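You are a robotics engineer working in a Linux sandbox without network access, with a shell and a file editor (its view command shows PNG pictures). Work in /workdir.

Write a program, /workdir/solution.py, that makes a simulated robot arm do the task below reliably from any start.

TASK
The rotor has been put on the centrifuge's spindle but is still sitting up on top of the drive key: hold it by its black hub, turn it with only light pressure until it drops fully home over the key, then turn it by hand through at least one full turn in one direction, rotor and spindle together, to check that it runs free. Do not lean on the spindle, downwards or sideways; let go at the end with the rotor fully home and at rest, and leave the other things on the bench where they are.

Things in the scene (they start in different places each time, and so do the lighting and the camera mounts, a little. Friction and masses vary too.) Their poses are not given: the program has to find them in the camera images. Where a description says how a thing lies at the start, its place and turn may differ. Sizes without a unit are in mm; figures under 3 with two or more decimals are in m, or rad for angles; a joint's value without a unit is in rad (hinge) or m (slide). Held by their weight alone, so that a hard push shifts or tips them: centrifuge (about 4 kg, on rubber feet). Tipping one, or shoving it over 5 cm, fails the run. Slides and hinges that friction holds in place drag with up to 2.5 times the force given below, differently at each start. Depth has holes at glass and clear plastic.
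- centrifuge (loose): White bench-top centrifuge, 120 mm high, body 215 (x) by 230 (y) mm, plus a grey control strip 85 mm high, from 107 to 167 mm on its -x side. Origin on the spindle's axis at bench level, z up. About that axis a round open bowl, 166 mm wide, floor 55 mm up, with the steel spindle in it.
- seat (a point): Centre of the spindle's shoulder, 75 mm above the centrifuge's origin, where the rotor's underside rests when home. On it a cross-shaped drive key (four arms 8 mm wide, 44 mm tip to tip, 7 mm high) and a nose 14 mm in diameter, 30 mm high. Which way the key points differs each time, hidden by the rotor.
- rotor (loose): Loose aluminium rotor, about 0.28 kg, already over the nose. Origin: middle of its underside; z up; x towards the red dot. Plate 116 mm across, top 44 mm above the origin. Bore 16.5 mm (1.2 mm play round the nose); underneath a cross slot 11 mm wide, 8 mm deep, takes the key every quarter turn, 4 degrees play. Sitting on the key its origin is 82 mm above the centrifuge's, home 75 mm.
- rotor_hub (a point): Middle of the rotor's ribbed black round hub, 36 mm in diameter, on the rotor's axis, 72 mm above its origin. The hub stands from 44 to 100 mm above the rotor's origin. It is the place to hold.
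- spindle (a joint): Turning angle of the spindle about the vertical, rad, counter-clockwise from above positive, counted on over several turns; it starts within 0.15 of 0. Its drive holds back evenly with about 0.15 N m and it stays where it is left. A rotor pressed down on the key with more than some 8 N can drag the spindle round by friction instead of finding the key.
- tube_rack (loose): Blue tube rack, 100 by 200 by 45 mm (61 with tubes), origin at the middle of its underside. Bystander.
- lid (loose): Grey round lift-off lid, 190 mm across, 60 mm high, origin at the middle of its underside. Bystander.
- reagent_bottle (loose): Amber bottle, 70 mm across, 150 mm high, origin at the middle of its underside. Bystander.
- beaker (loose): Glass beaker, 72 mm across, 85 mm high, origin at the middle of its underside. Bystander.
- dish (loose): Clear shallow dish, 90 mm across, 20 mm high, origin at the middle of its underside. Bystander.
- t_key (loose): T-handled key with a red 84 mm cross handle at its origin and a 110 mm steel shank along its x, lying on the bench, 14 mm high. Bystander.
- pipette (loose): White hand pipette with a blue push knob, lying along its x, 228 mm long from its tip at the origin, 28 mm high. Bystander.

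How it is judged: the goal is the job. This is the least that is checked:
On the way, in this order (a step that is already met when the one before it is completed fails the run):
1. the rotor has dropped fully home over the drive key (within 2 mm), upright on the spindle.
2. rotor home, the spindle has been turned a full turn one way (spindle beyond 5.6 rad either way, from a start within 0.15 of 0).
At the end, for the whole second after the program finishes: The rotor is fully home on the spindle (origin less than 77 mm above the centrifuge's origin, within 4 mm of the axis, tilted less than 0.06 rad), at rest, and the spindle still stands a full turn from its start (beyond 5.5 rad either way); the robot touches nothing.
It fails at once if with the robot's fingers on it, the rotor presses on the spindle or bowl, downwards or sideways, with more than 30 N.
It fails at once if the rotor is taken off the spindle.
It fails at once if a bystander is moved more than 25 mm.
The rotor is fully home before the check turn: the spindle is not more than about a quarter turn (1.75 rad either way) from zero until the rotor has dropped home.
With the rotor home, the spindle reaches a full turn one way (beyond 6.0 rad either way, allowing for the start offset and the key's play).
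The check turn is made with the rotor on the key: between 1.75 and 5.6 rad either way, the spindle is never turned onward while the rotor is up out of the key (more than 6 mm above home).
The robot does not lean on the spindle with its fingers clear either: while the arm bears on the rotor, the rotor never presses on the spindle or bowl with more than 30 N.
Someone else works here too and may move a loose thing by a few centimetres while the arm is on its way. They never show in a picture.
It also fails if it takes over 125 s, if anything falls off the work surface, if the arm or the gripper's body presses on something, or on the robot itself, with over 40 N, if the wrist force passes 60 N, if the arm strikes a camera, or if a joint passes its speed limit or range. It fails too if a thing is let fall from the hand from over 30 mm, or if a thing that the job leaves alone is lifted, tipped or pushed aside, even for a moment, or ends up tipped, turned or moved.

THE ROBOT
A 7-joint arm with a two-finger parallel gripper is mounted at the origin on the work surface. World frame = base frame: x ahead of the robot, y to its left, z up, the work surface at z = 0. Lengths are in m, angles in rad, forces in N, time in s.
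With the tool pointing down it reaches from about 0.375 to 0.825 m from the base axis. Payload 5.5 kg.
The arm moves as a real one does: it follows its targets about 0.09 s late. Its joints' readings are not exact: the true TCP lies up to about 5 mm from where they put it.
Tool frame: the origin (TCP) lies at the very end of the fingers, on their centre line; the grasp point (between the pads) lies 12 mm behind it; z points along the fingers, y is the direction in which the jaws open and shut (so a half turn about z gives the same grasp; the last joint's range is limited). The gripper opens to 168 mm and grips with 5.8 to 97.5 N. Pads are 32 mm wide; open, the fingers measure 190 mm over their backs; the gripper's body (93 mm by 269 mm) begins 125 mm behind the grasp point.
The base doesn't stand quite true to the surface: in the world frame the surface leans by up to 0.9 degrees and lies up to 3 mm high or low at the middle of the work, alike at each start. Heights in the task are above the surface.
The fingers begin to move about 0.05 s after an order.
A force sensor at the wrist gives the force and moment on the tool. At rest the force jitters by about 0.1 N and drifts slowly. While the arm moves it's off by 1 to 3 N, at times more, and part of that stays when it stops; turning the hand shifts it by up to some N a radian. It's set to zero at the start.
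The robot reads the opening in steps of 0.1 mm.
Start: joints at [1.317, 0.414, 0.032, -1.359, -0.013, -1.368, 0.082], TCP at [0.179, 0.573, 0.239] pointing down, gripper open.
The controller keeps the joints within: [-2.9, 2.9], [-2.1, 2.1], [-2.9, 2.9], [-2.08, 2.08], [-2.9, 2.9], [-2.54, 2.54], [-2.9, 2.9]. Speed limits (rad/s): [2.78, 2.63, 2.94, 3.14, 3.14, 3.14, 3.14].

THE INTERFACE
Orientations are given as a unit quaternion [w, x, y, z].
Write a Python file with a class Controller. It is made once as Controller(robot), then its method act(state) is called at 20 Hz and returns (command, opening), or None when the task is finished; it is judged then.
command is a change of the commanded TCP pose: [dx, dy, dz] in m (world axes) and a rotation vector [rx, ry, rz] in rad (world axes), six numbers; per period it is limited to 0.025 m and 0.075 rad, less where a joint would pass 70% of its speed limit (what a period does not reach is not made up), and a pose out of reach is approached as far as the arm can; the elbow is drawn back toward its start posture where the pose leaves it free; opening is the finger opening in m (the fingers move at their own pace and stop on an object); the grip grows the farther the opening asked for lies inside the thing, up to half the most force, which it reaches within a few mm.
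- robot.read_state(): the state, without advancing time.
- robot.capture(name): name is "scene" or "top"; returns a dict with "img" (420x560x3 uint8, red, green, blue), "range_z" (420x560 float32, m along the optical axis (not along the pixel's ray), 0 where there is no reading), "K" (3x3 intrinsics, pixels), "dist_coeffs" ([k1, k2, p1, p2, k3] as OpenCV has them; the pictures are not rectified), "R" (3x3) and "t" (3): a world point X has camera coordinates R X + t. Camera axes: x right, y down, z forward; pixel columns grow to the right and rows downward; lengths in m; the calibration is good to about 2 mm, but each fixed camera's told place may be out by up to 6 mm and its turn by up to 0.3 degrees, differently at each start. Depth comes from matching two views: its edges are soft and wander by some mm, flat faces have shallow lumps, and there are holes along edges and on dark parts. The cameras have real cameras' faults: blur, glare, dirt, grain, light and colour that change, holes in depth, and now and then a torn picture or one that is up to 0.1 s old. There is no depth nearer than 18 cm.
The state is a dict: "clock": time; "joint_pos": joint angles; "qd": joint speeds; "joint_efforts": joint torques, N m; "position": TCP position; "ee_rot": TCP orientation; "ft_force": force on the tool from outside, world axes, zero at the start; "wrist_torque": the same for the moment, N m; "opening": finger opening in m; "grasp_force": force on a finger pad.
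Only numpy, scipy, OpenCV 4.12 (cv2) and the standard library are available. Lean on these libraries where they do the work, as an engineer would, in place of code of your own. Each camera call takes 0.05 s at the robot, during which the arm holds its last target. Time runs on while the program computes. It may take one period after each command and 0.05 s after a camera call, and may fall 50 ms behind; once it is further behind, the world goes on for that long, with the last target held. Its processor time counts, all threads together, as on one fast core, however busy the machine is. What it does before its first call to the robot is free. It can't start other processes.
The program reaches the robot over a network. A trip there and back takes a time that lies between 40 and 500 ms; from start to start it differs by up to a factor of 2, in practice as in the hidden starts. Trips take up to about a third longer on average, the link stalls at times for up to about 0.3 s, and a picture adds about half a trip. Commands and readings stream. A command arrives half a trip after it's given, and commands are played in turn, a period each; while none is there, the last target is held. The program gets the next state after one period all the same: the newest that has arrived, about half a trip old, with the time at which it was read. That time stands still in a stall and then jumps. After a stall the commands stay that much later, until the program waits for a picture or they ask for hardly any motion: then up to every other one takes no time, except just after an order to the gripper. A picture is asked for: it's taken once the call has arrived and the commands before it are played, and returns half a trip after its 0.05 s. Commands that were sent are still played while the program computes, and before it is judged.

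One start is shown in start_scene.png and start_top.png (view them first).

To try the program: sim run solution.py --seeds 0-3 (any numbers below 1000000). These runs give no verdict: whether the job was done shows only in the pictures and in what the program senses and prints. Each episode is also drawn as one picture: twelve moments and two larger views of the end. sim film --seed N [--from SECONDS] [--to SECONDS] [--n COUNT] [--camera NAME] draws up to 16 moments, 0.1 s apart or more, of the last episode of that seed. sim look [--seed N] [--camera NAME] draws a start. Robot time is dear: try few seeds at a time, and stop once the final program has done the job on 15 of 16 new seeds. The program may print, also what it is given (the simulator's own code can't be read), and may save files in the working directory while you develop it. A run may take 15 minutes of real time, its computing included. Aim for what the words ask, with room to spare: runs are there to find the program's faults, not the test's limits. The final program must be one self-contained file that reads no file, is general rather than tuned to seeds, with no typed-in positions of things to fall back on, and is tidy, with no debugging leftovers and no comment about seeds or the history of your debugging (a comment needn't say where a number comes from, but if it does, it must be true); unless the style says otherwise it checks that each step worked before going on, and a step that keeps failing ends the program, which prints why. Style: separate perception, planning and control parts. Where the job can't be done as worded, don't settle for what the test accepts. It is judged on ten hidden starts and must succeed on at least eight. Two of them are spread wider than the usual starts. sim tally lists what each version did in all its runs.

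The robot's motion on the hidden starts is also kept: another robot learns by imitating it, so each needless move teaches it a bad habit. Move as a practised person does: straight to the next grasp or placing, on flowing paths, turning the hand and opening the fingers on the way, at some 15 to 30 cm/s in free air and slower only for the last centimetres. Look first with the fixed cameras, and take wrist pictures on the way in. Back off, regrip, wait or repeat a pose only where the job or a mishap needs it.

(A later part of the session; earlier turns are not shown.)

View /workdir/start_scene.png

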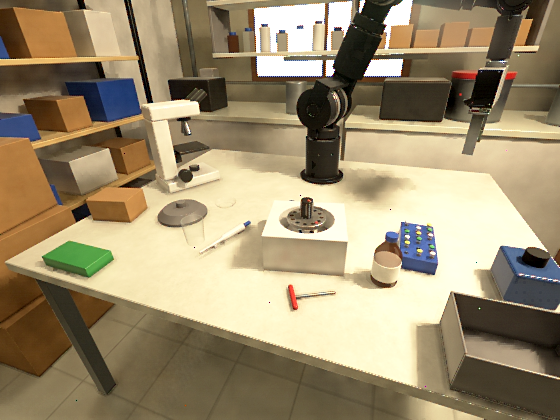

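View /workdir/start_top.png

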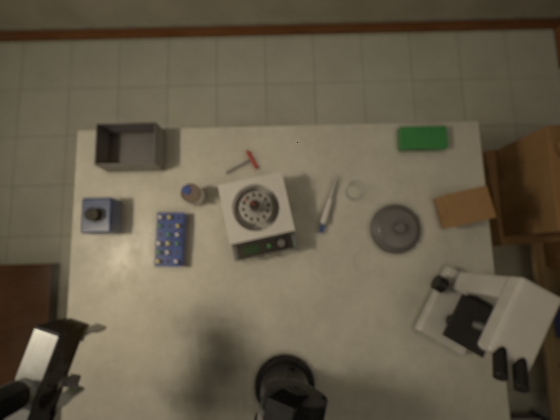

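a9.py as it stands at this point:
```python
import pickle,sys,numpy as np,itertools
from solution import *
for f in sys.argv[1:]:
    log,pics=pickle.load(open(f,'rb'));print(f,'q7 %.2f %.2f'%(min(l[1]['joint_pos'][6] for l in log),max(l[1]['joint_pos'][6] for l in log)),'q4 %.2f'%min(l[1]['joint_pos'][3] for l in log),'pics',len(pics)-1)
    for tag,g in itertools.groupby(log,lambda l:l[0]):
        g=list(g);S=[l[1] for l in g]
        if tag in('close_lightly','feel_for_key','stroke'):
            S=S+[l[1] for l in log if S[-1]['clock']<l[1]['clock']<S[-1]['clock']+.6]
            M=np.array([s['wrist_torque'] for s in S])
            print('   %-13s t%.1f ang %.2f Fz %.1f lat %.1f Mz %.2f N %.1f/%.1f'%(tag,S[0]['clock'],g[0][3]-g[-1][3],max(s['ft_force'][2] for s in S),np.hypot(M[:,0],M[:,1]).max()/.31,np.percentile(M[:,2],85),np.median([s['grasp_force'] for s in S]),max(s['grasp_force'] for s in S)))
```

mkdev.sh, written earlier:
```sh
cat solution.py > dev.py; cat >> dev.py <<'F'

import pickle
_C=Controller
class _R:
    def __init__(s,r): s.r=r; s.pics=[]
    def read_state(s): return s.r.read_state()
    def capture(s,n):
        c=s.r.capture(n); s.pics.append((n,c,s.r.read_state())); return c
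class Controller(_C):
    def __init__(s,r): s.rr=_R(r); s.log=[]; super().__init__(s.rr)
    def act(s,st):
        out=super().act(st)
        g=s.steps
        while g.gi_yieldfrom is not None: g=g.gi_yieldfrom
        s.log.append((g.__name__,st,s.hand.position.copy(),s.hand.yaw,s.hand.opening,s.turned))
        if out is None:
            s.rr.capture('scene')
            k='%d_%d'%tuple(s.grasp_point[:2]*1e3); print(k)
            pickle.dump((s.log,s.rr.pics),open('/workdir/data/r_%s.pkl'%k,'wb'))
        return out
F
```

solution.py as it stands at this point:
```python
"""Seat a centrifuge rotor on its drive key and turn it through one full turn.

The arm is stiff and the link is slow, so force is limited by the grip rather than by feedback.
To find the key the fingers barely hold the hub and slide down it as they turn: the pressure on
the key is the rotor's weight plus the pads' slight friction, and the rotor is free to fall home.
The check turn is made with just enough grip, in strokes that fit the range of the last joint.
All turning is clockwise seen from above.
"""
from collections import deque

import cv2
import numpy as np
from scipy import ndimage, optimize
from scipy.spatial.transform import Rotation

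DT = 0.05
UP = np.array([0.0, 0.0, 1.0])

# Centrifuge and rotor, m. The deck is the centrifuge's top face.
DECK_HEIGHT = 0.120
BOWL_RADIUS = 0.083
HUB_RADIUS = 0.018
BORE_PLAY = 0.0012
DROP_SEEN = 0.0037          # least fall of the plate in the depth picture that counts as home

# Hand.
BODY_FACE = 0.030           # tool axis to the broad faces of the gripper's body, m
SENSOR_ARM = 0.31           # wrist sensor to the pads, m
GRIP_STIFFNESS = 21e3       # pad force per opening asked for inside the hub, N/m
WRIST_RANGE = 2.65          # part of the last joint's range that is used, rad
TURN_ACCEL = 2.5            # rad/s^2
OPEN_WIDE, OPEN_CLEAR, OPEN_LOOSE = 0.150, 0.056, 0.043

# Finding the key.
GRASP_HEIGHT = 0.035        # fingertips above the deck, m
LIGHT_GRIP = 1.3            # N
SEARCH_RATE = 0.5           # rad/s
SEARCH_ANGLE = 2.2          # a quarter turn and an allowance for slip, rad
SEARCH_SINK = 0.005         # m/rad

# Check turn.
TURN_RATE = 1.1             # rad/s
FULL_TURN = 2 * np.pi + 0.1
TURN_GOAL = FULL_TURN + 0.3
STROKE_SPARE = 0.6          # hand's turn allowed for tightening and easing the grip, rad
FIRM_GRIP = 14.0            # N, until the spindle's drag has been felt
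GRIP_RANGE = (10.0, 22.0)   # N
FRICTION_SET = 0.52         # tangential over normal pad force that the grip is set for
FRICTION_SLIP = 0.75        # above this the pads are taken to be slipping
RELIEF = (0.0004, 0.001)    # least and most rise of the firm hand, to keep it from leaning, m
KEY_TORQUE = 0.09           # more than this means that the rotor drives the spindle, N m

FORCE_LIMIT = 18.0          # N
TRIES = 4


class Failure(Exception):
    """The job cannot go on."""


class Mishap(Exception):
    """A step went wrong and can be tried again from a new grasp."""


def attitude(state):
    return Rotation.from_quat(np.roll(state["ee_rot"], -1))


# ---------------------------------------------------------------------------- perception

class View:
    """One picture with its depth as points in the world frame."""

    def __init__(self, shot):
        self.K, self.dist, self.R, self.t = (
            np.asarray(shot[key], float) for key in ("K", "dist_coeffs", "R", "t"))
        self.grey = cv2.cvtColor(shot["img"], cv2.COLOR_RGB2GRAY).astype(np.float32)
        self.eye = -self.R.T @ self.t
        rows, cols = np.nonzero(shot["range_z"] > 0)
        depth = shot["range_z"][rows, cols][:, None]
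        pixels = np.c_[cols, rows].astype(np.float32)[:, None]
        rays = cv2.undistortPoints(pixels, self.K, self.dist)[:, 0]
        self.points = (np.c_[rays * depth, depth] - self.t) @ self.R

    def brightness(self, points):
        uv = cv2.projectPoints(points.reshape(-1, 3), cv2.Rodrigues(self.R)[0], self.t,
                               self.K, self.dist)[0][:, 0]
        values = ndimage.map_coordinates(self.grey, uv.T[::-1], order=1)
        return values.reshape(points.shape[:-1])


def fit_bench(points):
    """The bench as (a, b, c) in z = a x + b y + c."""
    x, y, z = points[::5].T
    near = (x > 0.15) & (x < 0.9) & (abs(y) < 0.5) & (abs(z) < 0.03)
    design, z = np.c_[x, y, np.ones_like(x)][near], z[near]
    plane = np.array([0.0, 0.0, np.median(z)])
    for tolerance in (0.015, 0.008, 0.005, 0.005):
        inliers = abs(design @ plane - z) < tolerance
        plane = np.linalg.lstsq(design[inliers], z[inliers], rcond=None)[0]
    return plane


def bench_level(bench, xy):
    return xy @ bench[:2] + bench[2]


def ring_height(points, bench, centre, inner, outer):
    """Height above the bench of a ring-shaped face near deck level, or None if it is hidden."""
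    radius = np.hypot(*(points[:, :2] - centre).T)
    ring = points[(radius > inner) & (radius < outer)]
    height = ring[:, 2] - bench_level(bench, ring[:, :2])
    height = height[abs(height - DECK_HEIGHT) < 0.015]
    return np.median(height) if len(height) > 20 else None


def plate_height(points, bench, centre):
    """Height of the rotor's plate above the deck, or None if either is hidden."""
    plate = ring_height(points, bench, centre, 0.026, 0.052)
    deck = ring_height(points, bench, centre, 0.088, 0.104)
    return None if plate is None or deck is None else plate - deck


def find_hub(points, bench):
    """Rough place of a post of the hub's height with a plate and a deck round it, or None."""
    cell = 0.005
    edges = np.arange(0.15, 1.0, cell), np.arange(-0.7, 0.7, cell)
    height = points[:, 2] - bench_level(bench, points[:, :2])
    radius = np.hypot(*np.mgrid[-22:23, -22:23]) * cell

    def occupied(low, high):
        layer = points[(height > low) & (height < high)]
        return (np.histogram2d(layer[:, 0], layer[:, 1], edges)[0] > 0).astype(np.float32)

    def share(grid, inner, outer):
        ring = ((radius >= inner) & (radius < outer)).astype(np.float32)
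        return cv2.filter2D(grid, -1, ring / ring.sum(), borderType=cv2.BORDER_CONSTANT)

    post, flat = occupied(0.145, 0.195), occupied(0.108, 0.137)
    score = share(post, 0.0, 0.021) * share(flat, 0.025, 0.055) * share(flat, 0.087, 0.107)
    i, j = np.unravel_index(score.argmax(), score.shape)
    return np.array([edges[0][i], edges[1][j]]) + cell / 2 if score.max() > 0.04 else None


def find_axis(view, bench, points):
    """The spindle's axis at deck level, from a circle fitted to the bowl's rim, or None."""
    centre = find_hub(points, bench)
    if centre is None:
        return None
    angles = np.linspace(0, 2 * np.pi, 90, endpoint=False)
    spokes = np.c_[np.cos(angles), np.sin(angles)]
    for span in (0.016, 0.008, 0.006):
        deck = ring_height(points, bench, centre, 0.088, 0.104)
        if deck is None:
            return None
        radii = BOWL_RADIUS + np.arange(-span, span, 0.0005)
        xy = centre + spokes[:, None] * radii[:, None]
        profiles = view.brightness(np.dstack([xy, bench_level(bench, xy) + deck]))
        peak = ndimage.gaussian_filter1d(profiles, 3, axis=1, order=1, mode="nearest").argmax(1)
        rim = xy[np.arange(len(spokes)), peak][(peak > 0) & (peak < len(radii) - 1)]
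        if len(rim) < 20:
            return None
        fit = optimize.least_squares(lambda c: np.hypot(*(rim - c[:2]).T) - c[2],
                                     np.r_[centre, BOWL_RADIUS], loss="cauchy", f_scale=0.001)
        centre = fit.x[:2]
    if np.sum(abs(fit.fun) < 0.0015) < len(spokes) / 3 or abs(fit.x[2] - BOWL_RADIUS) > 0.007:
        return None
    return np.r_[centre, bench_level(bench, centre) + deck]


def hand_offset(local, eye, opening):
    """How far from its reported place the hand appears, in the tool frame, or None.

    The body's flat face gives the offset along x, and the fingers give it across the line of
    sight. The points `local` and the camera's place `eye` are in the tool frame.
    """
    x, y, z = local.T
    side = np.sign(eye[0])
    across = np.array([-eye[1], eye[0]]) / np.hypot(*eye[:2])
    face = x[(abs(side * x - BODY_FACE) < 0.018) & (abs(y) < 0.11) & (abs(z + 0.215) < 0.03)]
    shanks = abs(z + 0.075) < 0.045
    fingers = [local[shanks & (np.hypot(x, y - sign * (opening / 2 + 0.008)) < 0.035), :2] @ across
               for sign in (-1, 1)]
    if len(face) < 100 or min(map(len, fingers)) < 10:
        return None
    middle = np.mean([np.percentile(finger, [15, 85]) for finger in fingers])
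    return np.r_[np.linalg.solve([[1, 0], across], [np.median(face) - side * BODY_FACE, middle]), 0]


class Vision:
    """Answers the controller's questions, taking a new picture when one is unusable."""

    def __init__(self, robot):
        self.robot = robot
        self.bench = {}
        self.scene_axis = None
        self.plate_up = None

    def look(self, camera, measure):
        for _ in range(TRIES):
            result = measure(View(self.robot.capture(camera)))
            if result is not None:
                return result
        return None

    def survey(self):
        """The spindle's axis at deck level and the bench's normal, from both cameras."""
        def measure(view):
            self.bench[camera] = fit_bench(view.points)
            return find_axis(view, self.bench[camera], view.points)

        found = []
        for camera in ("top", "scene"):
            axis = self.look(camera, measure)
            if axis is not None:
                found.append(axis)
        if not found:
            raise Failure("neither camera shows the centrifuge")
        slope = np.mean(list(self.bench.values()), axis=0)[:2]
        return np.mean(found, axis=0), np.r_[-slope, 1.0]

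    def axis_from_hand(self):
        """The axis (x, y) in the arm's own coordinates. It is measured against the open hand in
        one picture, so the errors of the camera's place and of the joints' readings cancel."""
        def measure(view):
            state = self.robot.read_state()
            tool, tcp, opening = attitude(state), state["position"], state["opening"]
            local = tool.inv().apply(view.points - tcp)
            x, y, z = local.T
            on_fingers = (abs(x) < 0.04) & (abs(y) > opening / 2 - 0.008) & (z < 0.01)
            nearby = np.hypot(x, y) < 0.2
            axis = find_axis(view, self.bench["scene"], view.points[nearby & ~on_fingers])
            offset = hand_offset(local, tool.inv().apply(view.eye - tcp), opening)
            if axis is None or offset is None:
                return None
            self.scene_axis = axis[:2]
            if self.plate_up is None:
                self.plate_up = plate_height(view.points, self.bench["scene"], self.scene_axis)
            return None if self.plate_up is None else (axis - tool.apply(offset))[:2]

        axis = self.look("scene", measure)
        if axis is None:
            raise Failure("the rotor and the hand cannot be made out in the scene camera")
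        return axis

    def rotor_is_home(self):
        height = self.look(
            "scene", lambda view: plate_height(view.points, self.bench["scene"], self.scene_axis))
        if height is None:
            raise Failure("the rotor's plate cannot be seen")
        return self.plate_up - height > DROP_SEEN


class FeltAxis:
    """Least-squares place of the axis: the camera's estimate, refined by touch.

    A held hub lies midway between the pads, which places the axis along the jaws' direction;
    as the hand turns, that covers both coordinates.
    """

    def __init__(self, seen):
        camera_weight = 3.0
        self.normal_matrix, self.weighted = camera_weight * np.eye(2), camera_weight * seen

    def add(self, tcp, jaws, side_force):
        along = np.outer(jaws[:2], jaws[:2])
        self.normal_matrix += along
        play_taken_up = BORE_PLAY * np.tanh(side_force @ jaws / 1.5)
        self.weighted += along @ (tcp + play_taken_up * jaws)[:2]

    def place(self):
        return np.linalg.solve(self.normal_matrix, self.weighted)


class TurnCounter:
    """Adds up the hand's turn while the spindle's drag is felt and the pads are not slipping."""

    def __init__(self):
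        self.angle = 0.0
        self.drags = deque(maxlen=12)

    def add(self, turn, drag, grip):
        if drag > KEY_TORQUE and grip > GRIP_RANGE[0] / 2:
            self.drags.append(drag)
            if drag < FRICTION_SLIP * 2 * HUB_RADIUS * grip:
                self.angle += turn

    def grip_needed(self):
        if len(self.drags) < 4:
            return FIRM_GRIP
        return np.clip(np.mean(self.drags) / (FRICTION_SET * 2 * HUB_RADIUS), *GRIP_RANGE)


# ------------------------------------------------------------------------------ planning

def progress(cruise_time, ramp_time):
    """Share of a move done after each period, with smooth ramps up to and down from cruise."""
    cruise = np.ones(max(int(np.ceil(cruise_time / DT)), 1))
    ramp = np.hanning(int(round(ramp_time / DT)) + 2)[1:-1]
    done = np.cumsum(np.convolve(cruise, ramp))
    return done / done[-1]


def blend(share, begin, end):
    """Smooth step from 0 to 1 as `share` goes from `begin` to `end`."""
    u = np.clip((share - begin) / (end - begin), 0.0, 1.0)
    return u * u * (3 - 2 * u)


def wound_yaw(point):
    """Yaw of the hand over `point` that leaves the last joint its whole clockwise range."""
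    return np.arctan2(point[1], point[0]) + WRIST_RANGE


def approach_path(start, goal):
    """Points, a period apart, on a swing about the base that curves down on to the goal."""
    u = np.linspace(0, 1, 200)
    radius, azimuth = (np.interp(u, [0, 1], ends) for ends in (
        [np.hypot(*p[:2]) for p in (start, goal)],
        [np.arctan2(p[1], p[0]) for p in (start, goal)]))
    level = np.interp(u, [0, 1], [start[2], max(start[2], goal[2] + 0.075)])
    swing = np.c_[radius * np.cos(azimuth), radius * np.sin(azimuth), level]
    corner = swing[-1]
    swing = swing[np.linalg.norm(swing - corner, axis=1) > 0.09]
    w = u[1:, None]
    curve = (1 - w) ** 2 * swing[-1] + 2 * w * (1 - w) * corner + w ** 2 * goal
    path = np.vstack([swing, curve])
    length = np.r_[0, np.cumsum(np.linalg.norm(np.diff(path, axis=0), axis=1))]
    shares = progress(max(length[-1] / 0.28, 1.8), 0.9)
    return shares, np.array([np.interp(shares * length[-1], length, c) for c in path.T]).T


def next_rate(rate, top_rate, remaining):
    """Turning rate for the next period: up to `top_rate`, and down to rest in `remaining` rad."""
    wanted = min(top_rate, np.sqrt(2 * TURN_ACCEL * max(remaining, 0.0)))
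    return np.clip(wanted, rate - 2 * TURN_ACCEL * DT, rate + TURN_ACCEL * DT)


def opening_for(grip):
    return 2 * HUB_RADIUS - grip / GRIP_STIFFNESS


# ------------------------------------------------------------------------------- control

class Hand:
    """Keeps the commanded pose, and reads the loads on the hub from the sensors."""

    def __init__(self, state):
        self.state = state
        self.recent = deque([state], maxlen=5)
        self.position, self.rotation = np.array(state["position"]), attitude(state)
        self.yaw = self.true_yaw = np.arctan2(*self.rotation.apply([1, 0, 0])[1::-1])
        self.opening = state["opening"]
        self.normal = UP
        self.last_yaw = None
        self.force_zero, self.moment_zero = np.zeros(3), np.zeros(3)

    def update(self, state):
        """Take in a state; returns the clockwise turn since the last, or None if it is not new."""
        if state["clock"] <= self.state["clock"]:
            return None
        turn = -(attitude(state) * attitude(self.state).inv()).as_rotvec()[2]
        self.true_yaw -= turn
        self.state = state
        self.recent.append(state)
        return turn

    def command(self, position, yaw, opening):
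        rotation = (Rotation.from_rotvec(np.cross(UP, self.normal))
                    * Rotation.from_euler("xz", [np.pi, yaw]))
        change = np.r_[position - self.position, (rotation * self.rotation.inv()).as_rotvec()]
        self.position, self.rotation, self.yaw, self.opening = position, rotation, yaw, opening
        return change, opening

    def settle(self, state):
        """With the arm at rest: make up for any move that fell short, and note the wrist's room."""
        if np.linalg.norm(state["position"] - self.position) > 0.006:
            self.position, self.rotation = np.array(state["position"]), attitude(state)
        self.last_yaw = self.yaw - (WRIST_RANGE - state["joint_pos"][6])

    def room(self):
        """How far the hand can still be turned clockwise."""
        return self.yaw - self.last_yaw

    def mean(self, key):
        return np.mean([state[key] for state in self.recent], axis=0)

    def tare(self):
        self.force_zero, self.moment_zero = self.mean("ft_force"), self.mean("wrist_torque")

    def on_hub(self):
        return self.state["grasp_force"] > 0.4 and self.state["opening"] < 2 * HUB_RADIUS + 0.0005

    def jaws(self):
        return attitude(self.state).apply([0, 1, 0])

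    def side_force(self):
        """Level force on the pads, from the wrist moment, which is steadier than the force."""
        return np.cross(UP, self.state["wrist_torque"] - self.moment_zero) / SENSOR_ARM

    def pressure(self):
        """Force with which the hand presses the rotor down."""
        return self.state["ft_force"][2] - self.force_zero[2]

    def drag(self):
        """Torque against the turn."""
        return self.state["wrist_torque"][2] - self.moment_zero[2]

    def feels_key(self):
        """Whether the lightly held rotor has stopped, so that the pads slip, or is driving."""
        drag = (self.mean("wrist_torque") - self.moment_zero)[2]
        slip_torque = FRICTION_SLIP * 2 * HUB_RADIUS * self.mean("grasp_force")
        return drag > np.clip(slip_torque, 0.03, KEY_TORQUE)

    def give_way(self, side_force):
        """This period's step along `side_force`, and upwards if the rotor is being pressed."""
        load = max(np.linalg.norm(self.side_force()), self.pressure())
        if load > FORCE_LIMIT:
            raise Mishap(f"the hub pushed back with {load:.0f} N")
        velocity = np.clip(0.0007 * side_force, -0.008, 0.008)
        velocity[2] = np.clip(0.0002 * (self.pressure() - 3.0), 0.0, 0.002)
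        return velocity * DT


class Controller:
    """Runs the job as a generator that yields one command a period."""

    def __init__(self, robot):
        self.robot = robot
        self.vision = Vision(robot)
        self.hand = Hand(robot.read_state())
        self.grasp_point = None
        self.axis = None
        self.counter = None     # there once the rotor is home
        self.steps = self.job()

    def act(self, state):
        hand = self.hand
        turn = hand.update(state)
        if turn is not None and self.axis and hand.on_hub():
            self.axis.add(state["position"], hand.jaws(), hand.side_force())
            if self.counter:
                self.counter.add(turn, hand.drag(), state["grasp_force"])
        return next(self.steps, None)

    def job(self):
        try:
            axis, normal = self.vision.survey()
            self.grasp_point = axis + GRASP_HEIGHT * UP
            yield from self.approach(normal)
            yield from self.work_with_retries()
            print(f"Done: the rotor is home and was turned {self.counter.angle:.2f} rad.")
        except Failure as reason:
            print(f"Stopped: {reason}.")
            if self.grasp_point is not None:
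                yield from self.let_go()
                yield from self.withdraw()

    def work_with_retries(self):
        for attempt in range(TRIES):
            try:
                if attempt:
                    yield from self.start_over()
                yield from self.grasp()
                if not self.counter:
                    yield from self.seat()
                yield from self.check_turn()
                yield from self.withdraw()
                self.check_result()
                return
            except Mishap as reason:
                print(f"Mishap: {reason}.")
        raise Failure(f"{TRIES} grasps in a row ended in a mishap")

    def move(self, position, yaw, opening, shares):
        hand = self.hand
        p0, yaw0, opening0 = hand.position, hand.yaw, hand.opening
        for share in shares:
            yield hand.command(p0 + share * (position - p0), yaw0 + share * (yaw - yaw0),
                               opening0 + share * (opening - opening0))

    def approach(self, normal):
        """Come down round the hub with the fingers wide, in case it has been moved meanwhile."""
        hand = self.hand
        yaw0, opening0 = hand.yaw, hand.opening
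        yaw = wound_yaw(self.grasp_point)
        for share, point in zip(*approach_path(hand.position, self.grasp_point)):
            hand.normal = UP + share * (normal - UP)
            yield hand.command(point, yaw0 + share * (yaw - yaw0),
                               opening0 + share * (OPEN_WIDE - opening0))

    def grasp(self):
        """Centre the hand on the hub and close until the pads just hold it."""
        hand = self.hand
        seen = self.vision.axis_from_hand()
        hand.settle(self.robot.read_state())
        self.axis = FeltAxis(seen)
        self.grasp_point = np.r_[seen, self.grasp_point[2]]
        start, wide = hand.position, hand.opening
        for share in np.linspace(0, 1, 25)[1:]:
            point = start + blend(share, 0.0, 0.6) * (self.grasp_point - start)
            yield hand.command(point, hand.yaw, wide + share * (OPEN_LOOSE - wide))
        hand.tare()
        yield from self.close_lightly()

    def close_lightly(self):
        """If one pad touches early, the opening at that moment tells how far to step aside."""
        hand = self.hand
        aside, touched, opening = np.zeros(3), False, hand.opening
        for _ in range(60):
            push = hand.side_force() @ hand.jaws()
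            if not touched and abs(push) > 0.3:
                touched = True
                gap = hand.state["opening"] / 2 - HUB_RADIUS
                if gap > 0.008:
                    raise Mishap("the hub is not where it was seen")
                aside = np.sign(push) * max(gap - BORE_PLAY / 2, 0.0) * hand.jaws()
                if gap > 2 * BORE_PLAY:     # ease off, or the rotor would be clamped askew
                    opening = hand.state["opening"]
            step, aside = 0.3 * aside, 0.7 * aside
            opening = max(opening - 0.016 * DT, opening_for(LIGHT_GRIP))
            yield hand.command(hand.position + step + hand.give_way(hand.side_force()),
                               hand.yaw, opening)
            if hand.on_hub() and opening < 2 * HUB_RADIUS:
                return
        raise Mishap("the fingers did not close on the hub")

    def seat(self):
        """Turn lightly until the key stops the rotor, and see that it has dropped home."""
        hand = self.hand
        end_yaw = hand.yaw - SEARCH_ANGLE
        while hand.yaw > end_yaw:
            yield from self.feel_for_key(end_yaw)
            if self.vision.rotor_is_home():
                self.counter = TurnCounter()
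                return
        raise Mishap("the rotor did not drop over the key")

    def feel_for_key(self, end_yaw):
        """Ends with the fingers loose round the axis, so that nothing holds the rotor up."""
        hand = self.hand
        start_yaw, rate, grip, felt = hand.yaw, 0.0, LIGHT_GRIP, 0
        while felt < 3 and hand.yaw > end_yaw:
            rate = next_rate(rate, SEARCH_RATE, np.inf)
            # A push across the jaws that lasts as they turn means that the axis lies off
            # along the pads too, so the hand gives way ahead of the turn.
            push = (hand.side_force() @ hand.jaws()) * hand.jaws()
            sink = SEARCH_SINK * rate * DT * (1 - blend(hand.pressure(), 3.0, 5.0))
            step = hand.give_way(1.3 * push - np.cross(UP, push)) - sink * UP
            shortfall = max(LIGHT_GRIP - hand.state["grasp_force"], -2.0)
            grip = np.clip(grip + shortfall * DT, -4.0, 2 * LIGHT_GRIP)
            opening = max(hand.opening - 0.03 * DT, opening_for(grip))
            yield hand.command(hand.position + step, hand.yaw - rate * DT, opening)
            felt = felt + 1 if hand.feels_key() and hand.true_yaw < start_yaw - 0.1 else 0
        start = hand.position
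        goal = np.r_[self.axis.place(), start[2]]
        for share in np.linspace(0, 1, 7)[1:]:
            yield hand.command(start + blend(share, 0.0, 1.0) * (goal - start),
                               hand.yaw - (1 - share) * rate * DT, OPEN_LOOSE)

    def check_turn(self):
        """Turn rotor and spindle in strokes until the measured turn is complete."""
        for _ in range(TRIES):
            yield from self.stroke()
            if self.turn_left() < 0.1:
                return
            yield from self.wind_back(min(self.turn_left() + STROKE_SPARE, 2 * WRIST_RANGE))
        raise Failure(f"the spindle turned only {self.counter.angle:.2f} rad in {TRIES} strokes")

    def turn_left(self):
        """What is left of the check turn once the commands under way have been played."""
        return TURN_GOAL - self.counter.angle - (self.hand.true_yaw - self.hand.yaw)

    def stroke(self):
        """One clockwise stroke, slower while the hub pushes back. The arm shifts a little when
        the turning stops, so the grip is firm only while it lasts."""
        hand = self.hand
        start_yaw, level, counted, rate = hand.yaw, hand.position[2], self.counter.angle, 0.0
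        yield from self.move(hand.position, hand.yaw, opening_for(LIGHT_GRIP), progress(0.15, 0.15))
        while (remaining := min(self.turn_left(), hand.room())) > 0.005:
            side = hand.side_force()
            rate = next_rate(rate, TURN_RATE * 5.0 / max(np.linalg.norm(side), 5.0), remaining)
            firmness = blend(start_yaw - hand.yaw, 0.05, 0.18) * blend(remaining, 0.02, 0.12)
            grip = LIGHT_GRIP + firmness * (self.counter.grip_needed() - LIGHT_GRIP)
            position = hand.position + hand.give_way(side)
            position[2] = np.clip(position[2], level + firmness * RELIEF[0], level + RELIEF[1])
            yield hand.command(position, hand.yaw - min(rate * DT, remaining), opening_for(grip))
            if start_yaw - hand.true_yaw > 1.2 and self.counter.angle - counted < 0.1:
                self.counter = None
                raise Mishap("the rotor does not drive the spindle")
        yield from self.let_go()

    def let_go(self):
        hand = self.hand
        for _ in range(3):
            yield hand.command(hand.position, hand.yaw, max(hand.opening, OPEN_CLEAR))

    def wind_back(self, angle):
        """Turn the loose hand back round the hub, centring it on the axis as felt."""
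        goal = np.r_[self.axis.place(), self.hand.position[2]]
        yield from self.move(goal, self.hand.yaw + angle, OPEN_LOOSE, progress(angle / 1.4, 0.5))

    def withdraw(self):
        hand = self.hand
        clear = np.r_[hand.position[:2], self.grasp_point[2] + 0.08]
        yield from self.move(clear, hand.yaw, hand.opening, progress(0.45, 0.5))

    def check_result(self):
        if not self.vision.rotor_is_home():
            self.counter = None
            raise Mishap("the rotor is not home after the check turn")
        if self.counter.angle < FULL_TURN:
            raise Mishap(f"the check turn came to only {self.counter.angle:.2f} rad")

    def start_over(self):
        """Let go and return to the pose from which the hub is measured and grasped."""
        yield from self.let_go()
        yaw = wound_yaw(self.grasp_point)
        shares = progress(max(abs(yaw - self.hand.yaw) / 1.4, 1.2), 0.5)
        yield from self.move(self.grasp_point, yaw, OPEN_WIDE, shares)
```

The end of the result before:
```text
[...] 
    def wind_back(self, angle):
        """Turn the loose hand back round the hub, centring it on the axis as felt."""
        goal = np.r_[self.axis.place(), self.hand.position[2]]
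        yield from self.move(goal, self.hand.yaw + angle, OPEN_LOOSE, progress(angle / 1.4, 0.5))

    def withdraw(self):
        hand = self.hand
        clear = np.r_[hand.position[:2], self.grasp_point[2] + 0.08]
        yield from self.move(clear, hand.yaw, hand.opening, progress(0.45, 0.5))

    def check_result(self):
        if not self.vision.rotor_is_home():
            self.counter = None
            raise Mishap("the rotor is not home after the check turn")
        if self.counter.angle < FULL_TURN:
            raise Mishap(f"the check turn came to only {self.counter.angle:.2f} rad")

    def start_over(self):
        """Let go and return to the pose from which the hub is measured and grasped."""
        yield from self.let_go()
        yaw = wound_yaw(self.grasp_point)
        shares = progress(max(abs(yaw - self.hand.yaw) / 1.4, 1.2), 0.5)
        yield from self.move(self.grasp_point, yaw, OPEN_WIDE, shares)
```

```bash
cd /workdir; python3 - <<'E'
s=open('solution.py').read()
def rep(a,b):
    global s
    assert s.count(a)==1,a
    s=s.replace(a,b)
rep("WRIST_RANGE = 2.65","WRIST_RANGE = 2.75")
rep("blend(share, 0.0, 0.6) * (self.grasp","blend(share, 0.0, 0.5) * (self.grasp")
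rep("        hand.tare()\n        yield from self.close_lightly()","        yield from self.close_lightly()")
rep('''        for _ in range(60):
            push''','''        for _ in range(60):
            if hand.state["opening"] > OPEN_CLEAR:
                hand.tare()
            push''')
rep('''            if not touched and abs(push) > 0.3:
                touched = True
                gap = hand.state["opening"] / 2 - HUB_RADIUS
                if gap > 0.008:
                    raise Mishap("the hub is not where it was seen")
''','''            if not touched and abs(push) > 0.3 and hand.state["opening"] <= OPEN_CLEAR:
                touched = True
                gap = hand.state["opening"] / 2 - HUB_RADIUS
''')
rep('''def find_hub(points, bench):
    """Rough place of a post of the hub's height with a plate and a deck round it, or None."""''','''def find_hub(points, bench, may_be_hidden):
    """Rough place of a post of the hub's height with a plate and a deck round it, or None.
    If the post may be hidden, the plate and the deck are enough."""''')
rep('''    score = share(post, 0.0, 0.021) * share(flat, 0.025, 0.055) * share(flat, 0.087, 0.107)
''','''    score = ((share(post, 0.0, 0.021) + (0.5 if may_be_hidden else 0.0))
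             * share(flat, 0.025, 0.055) * share(flat, 0.087, 0.107))
''')
rep("def find_axis(view, bench, points):","def find_axis(view, bench, points, may_be_hidden=False):")
rep("find_hub(points, bench)\n","find_hub(points, bench, may_be_hidden)\n")
rep('''            axis = find_axis(view, self.bench["scene"], view.points[nearby & ~on_fingers])
''','''            axis = find_axis(view, self.bench["scene"], view.points[nearby & ~on_fingers],
                             may_be_hidden=True)
''')
open('solution.py','w').write(s)
E
cat > a10.py <<'E'
import pickle,glob,numpy as np
from solution import *
np.set_printoptions(precision=1,suppress=True)
for f in glob.glob('old/r_*')+glob.glob('data/r_*'):
    log,pics=pickle.load(open(f,'rb'));pl=fit_bench(View(pics[1][1]).points);v=View(pics[1][1]);a0=find_axis(v,pl,v.points)
    for n,c,st in pics[2:]:
        if st['opening']<.1: continue
        v=View(c);x,y,z=attitude(st).inv().apply(v.points-st['position']).T
        P=v.points[(np.hypot(x,y)<.2)&~((abs(x)<.04)&(abs(y)>st['opening']/2-.008)&(z<.01))]
        r=[find_axis(v,pl,Q,True) for Q in(P,P[P[:,2]-a0[2]<.02])]
        print(f,[None if a is None else (a-a0)[:2]*1e3 for a in r])
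E
python3 a10.py; mv data/r_* old/; sh mkdev.sh; cp dev.py inj2.py; sed -n '/^_s=Vision/,/^Vision.survey=sv/p' inj.py >> inj2.py; sim run inj2.py --seeds 15-16; python3 a9.py data/r_*; python3 a8.py data/r_*
```

```text
old/r_450_100.pkl [array([0.1, 0.8]), array([0.1, 0.8])]
old/r_465_83.pkl [array([-0.4,  0.3]), array([-0.5,  0.3])]
old/r_514_194.pkl [array([0.2, 0.2]), array([0.2, 0.2])]
old/r_444_89.pkl [array([0.1, 0. ]), array([0.1, 0. ])]
old/r_426_12.pkl [array([ 0.1, -0.2]), array([ 0.1, -0.2])]
old/r_426_12.pkl [array([1.2, 1.8]), array([1.2, 1.8])]
old/r_605_62.pkl [array([-1.6, -0.1]), array([-1.6, -0.1])]
old/r_533_71.pkl [array([-0.2, -0. ]), array([-0.2, -0. ])]
old/r_616_113.pkl [array([0.5, 0.6]), array([0.5, 0.6])]
old/r_554_50.pkl [array([0.8, 0.2]), array([0.7, 0.2])]
old/r_563_49.pkl [array([0.7, 0.2]), array([0.7, 0.2])]
old/r_609_50.pkl [array([0.9, 0.3]), array([0.8, 0.3])]
old/r_406_205.pkl [array([-0.7, -0. ]), array([-0.7, -0. ])]
old/r_461_25.pkl [array([-0.7, -0.1]), array([-0.7, -0.1])]
old/r_425_12.pkl [array([ 0.1, -0.1]), array([ 0. , -0.2])]
data/r_629_99.pkl [array([-0.3, -0.4]), array([-0.3, -0.4])]
data/r_629_99.pkl [array([-0.4, -0.3]), array([-0.6, -0.3])]
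data/r_560_-17.pkl [array([-2. , -1.1]), array([-2. , -1.1])]
data/r_560_-17.pkl [array([-0.8, -0.4]), array([-0.8, -0.4])]
data/r_543_44.pkl [array([-1.1, -0.6]), array([-1.3, -1. ])]
data/r_543_44.pkl [array([ 0.9, -0.2]), array([ 0.7, -0.3])]
data/r_543_44.pkl [array([ 0.4, -0.3]), array([ 0.2, -0.3])]
seed 15: ran (27.24 s, 0.19 s of it while the program computed)
  peaks (forces smoothed over 0.04 s; joint_speed as a share of its limit): {'wrist_N': 7.05, 'joint_speed': 0.43}
  printed:
    inject [0.03920184 0.0220956  0.        ]
    Done: the rotor is home and was turned 6.62 rad.
    541_44
seed 16: ran (26.99 s, 0.21 s of it while the program computed)
  peaks (forces smoothed over 0.04 s; joint_speed as a share of its limit): {'wrist_N': 5.43, 'joint_speed': 0.43}
  printed:
    inject [ 0.02206344 -0.03921995  0.        ]
    Done: the rotor is home and was turned 6.63 rad.
    561_-15
seed 15 drawn, picture: /workdir/pics/film_32_15.png
seed 16 drawn, picture: /workdir/pics/film_32_16.png
2 run
data/r_541_44.pkl q7 -2.70 2.50 q4 -1.71 pics 5
   close_lightly t6.9 ang 0.00 Fz 1.3 lat 0.9 Mz 0.01 N 0.0/0.8
   feel_for_key  t8.2 ang 1.49 Fz 4.2 lat 2.1 Mz 0.17 N 1.3/5.7
   stroke        t12.7 ang 3.91 Fz 2.6 lat 4.8 Mz 0.21 N 9.8/15.3
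   stroke        t20.0 ang 3.09 Fz 6.6 lat 5.2 Mz 0.20 N 10.0/10.5
data/r_561_-15.pkl q7 -2.67 2.60 q4 -1.67 pics 5
   close_lightly t7.1 ang 0.00 Fz 0.2 lat 0.4 Mz 0.01 N 0.0/0.9
   feel_for_key  t8.3 ang 1.47 Fz 2.7 lat 2.6 Mz 0.12 N 1.4/5.7
   stroke        t12.5 ang 3.94 Fz 2.7 lat 4.8 Mz 0.28 N 14.6/15.6
   stroke        t19.8 ang 3.13 Fz 4.6 lat 4.4 Mz 0.27 N 14.2/15.4
data/r_541_44.pkl [(array([543.73,  44.97,   0.09]), np.float64(0.27)), (array([543.78,  45.  ,   0.31]), np.float64(0.28))] dot [ 0.45  0.45 -0.76 -1.08 -1.07] extra 0.31 counted 0.34
data/r_561_-15.pkl [(array([563.62, -15.51,   0.07]), np.float64(0.18)), (array([563.64, -15.52,   0.24]), np.float64(0.19))] dot [ 1.19  1.18  0.39 -0.02 -0.02] extra 0.41 counted 0.34
```

```bash
cd /workdir; sim run solution.py --seeds 100-107 | grep -v -e drawn -e printed
```

```text
seed 100: ran (23.95 s, 0.05 s of it while the program computed)
  peaks (forces smoothed over 0.04 s; joint_speed as a share of its limit): {'wrist_N': 6.37, 'joint_speed': 0.42}
    Done: the rotor is home and was turned 6.59 rad.
seed 101: ran (24.24 s, 0.07 s of it while the program computed)
  peaks (forces smoothed over 0.04 s; joint_speed as a share of its limit): {'wrist_N': 5.73, 'joint_speed': 0.48}
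    Done: the rotor is home and was turned 6.61 rad.
seed 102: ran (23.22 s, 0.06 s of it while the program computed)
  peaks (forces smoothed over 0.04 s; joint_speed as a share of its limit): {'wrist_N': 6.7, 'joint_speed': 0.42}
    Done: the rotor is home and was turned 6.60 rad.
seed 103: ran (24.21 s, 0.07 s of it while the program computed)
  peaks (forces smoothed over 0.04 s; joint_speed as a share of its limit): {'wrist_N': 6.28, 'joint_speed': 0.43}
    Done: the rotor is home and was turned 6.61 rad.
seed 104: ran (27.07 s)
  peaks (forces smoothed over 0.04 s; joint_speed as a share of its limit): {'wrist_N': 12.02, 'joint_speed': 0.43}
    Done: the rotor is home and was turned 6.59 rad.
seed 105: ran (24.88 s, 0.05 s of it while the program computed)
  peaks (forces smoothed over 0.04 s; joint_speed as a share of its limit): {'wrist_N': 5.82, 'joint_speed': 0.43}
    Done: the rotor is home and was turned 6.60 rad.
seed 106: ran (25.57 s, 0.05 s of it while the program computed)
  peaks (forces smoothed over 0.04 s; joint_speed as a share of its limit): {'wrist_N': 7.16, 'joint_speed': 0.42}
    Done: the rotor is home and was turned 6.60 rad.
seed 107: ran (25.35 s, 0.07 s of it while the program computed)
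  peaks (forces smoothed over 0.04 s; joint_speed as a share of its limit): {'wrist_N': 6.96, 'joint_speed': 0.42}
    Done: the rotor is home and was turned 6.60 rad.
8 run
```

```bash
cd /workdir; sim run solution.py --seeds 108-115 | grep -v -e drawn -e printed; sim tally; sim film --seed 104 --from 1 --to 16 --n 16; python3 - <<'E'
import cv2,glob,numpy as np
fs=[sorted(glob.glob(f'pics/film_*_{k}.png'),key=lambda f:__import__('os').path.getmtime(f))[0] for k in range(100,116)]
T=[]
for k,f in enumerate(fs):
    im=cv2.imread(f);a=cv2.resize(im[60:190,100:290],(380,260),interpolation=cv2.INTER_CUBIC);b=im[675+120:675+380,800:1180].copy()
    cv2.putText(a,str(100+k),(2,18),0,.6,(0,255,255),2);T.append(np.hstack([a,b]))
for j in(0,1): cv2.imwrite('ab'[j]+'.png',np.vstack([np.hstack(T[8*j+i:8*j+i+2]) for i in range(0,8,2)]))
E
```

View /workdir/a.png

View /workdir/b.png

```text
seed 108: ran (27.13 s, 0.06 s of it while the program computed)
  peaks (forces smoothed over 0.04 s; joint_speed as a share of its limit): {'wrist_N': 9.54, 'joint_speed': 0.44}
    Done: the rotor is home and was turned 6.59 rad.
seed 109: ran (23.82 s, 0.05 s of it while the program computed)
  peaks (forces smoothed over 0.04 s; joint_speed as a share of its limit): {'wrist_N': 7.26, 'joint_speed': 0.45}
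    Done: the rotor is home and was turned 6.57 rad.
seed 110: ran (24.58 s, 0.07 s of it while the program computed)
  peaks (forces smoothed over 0.04 s; joint_speed as a share of its limit): {'wrist_N': 9.76, 'joint_speed': 0.43}
    Done: the rotor is home and was turned 6.60 rad.
seed 111: ran (26.39 s)
  peaks (forces smoothed over 0.04 s; joint_speed as a share of its limit): {'wrist_N': 6.51, 'joint_speed': 0.43}
    Done: the rotor is home and was turned 6.61 rad.
seed 112: ran (26.28 s)
  peaks (forces smoothed over 0.04 s; joint_speed as a share of its limit): {'wrist_N': 7.07, 'joint_speed': 0.42}
    Done: the rotor is home and was turned 6.62 rad.
seed 113: ran (24.66 s, 0.05 s of it while the program computed)
  peaks (forces smoothed over 0.04 s; joint_speed as a share of its limit): {'wrist_N': 5.84, 'joint_speed': 0.42}
    Done: the rotor is home and was turned 6.57 rad.
seed 114: ran (23.67 s, 0.08 s of it while the program computed)
  peaks (forces smoothed over 0.04 s; joint_speed as a share of its limit): {'wrist_N': 8.05, 'joint_speed': 0.43}
    Done: the rotor is home and was turned 6.58 rad.
seed 115: ran (25.17 s, 0.06 s of it while the program computed)
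  peaks (forces smoothed over 0.04 s; joint_speed as a share of its limit): {'wrist_N': 8.35, 'joint_speed': 0.43}
    Done: the rotor is home and was turned 6.56 rad.
8 run
version 1, probe.py: 6 runs, on seeds 0-5; peak wrist force 0 N, highest fall 0 mm, largest shift of a thing to be left alone 0 mm
version 2, exp1.py: 1 runs, on seeds 0; peak wrist force 27 N, highest fall 0 mm, largest shift of a thing to be left alone 0 mm
version 3, exp2.py: 2 runs, on seeds 0-1; peak wrist force 11 N, highest fall 0 mm, largest shift of a thing to be left alone 0 mm
version 4, dev.py: 2 runs, on seeds 1-2; peak wrist force 25 N, highest fall 0 mm, largest shift of a thing to be left alone 0 mm
version 5, dev.py: 3 runs, on seeds 2-4; peak wrist force 13 N, highest fall 0 mm, largest shift of a thing to be left alone 0 mm
version 6, dev.py: 6 runs, on seeds 5-10; peak wrist force 15 N, highest fall 0 mm, largest shift of a thing to be left alone 0 mm
version 7, dev.py: 3 runs, on seeds 6,8-9; peak wrist force 15 N, highest fall 0 mm, largest shift of a thing to be left alone 0 mm
version 8, dev.py: 4 runs, on seeds 8,11-13; peak wrist force 11 N, highest fall 0 mm, largest shift of a thing to be left alone 0 mm
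version 9, inj.py: 3 runs, on seeds 14-16; peak wrist force 7 N, highest fall 0 mm, largest shift of a thing to be left alone 0 mm
version 10, inj2.py: 2 runs, on seeds 15-16; peak wrist force 7 N, highest fall 0 mm, largest shift of a thing to be left alone 0 mm
version 11, solution.py as it stands: 16 runs, on seeds 100-115; peak wrist force 12 N, highest fall 1 mm, largest shift of a thing to be left alone 0 mm
picture: /workdir/pics/part_0_104.png
```

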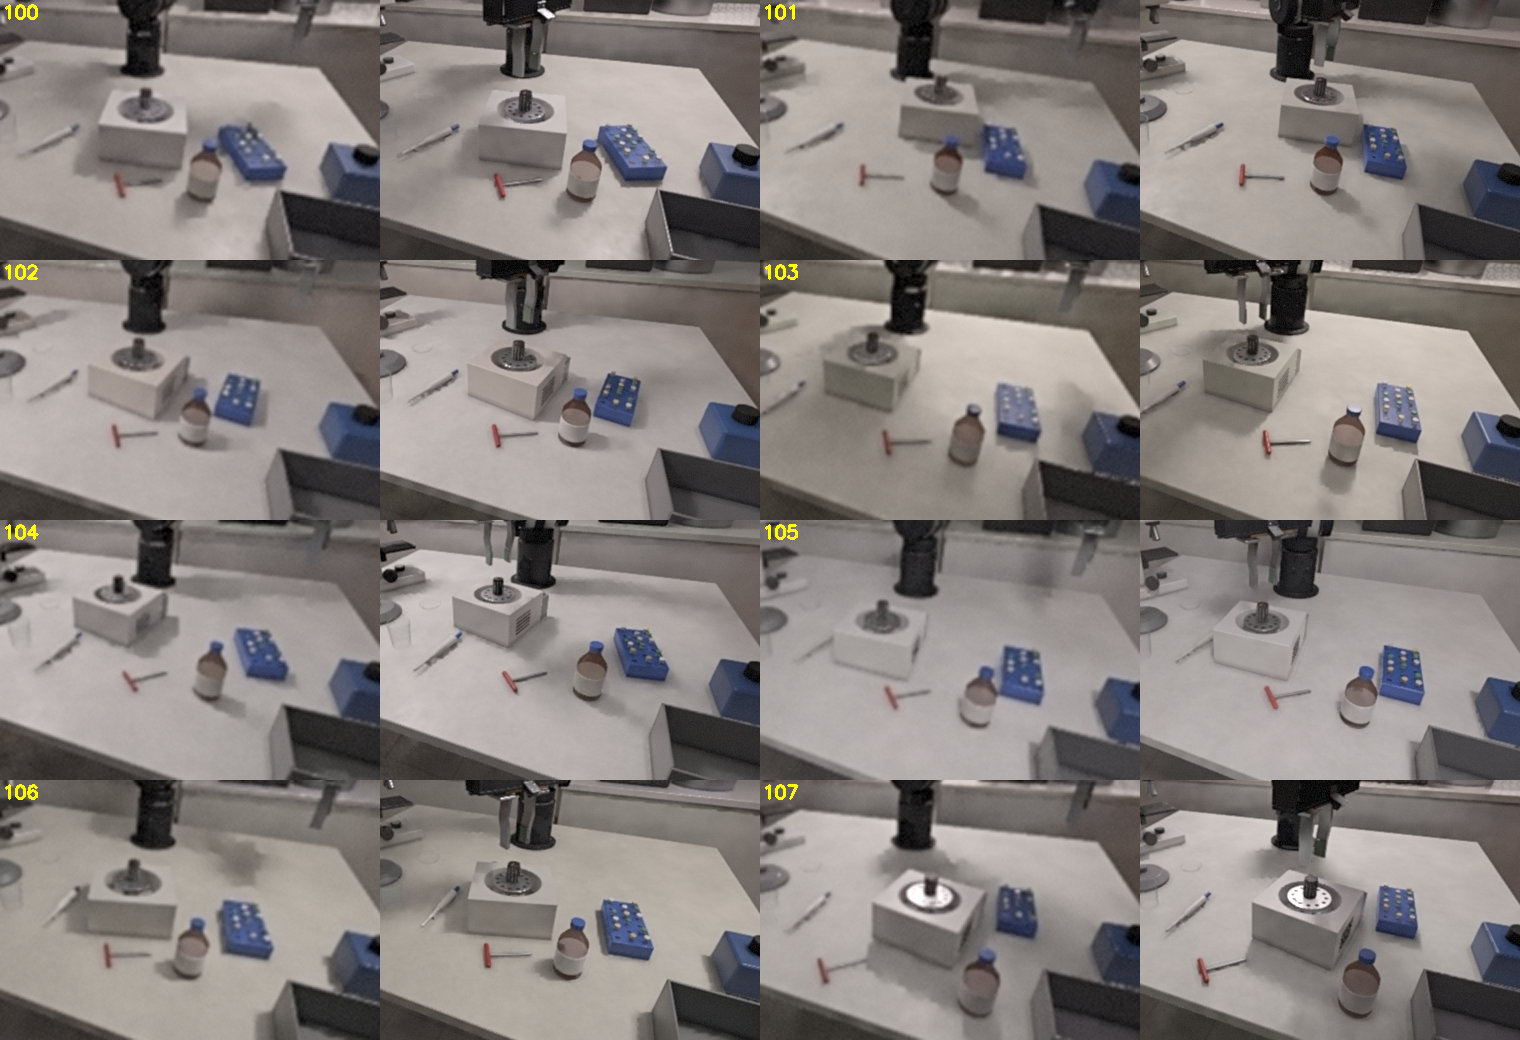

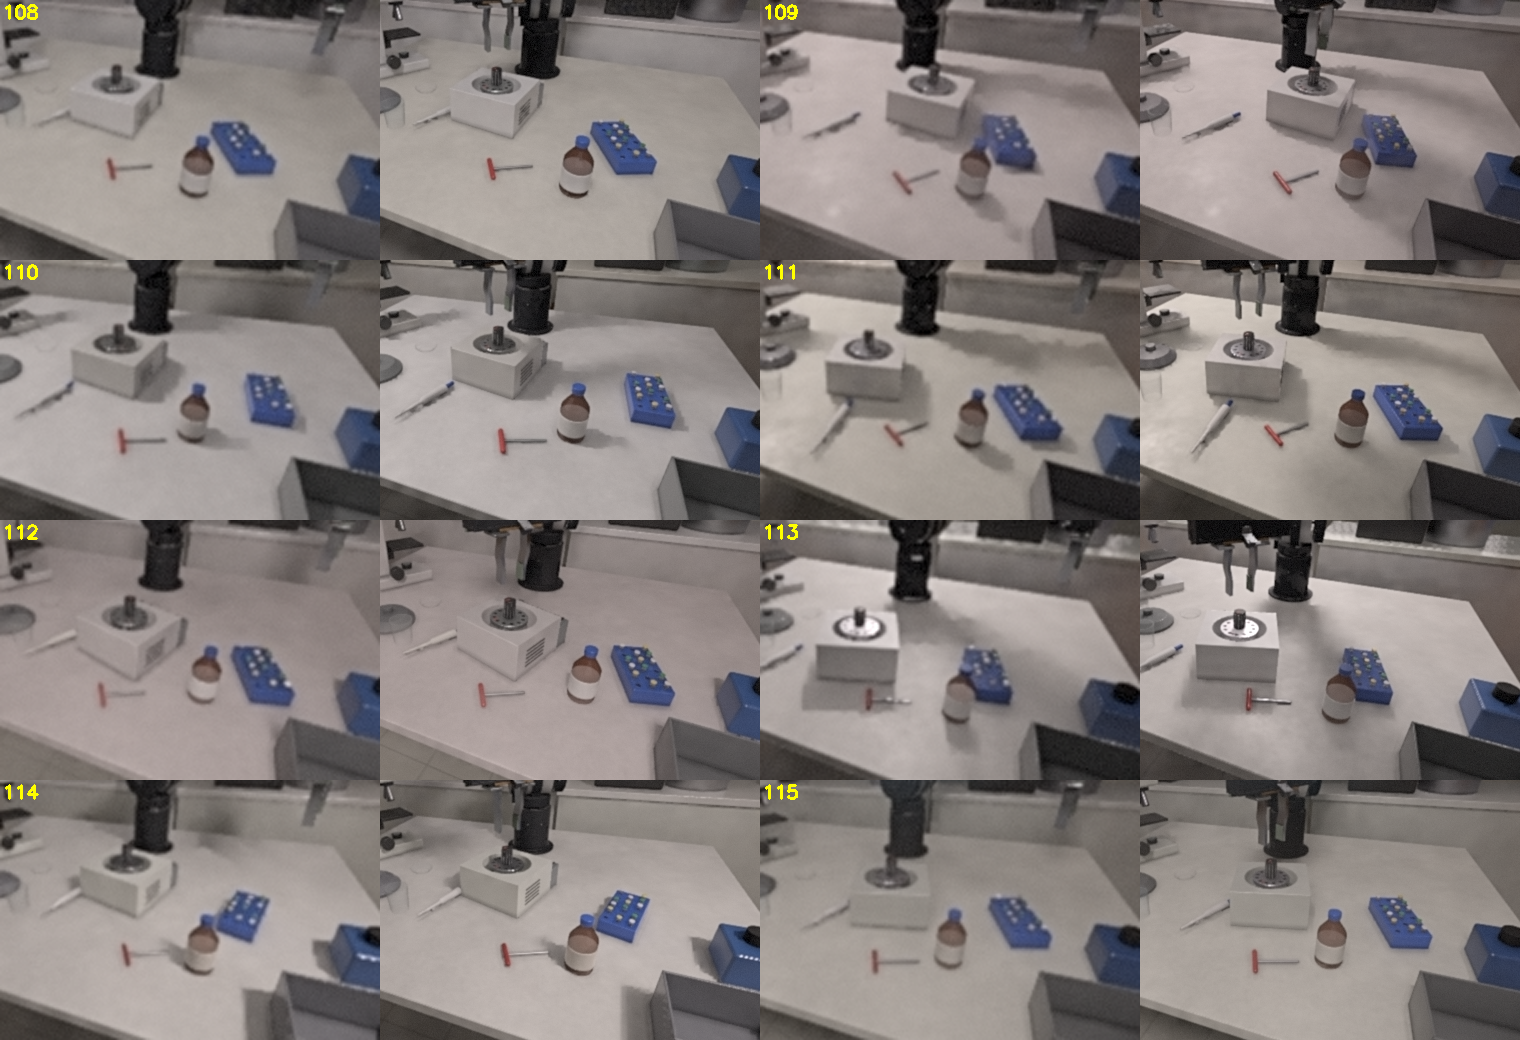

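```bash
cd /workdir; mkdir -p scratch; mv a*.py a.png b.png c.png dev.py exp*.py inj*.py perc.py plot.py probe.py v.py mkdev.sh data old scratch/; for n in $(grep -oE '^[A-Z_]+|def [a-z_]+' solution.py | sed 's/def //' | sort -u); do [ $(grep -cw $n solution.py) -lt 2 ] && echo "once: $n"; done; grep -nE 'seed|pickle|open\(' solution.py; sed -n 1,58p solution.py; ls
```

```text
once: act
"""Seat a centrifuge rotor on its drive key and turn it through one full turn.

The arm is stiff and the link is slow, so force is limited by the grip rather than by feedback.
To find the key the fingers barely hold the hub and slide down it as they turn: the pressure on
the key is the rotor's weight plus the pads' slight friction, and the rotor is free to fall home.
The check turn is made with just enough grip, in strokes that fit the range of the last joint.
All turning is clockwise seen from above.
"""
from collections import deque

import cv2
import numpy as np
from scipy import ndimage, optimize
from scipy.spatial.transform import Rotation

DT = 0.05
UP = np.array([0.0, 0.0, 1.0])

# Centrifuge and rotor, m. The deck is the centrifuge's top face.
DECK_HEIGHT = 0.120
BOWL_RADIUS = 0.083
HUB_RADIUS = 0.018
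BORE_PLAY = 0.0012
DROP_SEEN = 0.0037          # least fall of the plate in the depth picture that counts as home

# Hand.
BODY_FACE = 0.030           # tool axis to the broad faces of the gripper's body, m
SENSOR_ARM = 0.31           # wrist sensor to the pads, m
GRIP_STIFFNESS = 21e3       # pad force per opening asked for inside the hub, N/m
WRIST_RANGE = 2.75          # part of the last joint's range that is used, rad
TURN_ACCEL = 2.5            # rad/s^2
OPEN_WIDE, OPEN_CLEAR, OPEN_LOOSE = 0.150, 0.056, 0.043

# Finding the key.
GRASP_HEIGHT = 0.035        # fingertips above the deck, m
LIGHT_GRIP = 1.3            # N
SEARCH_RATE = 0.5           # rad/s
SEARCH_ANGLE = 2.2          # a quarter turn and an allowance for slip, rad
SEARCH_SINK = 0.005         # m/rad

# Check turn.
TURN_RATE = 1.1             # rad/s
FULL_TURN = 2 * np.pi + 0.1
TURN_GOAL = FULL_TURN + 0.3
STROKE_SPARE = 0.6          # hand's turn allowed for tightening and easing the grip, rad
FIRM_GRIP = 14.0            # N, until the spindle's drag has been felt
GRIP_RANGE = (10.0, 22.0)   # N
FRICTION_SET = 0.52         # tangential over normal pad force that the grip is set for
FRICTION_SLIP = 0.75        # above this the pads are taken to be slipping
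RELIEF = (0.0004, 0.001)    # least and most rise of the firm hand, to keep it from leaning, m
KEY_TORQUE = 0.09           # more than this means that the rotor drives the spindle, N m

FORCE_LIMIT = 18.0          # N
TRIES = 4


class Failure(Exception):
    """The job cannot go on."""
pics
scratch
solution.py
start_scene.png
start_top.png
```

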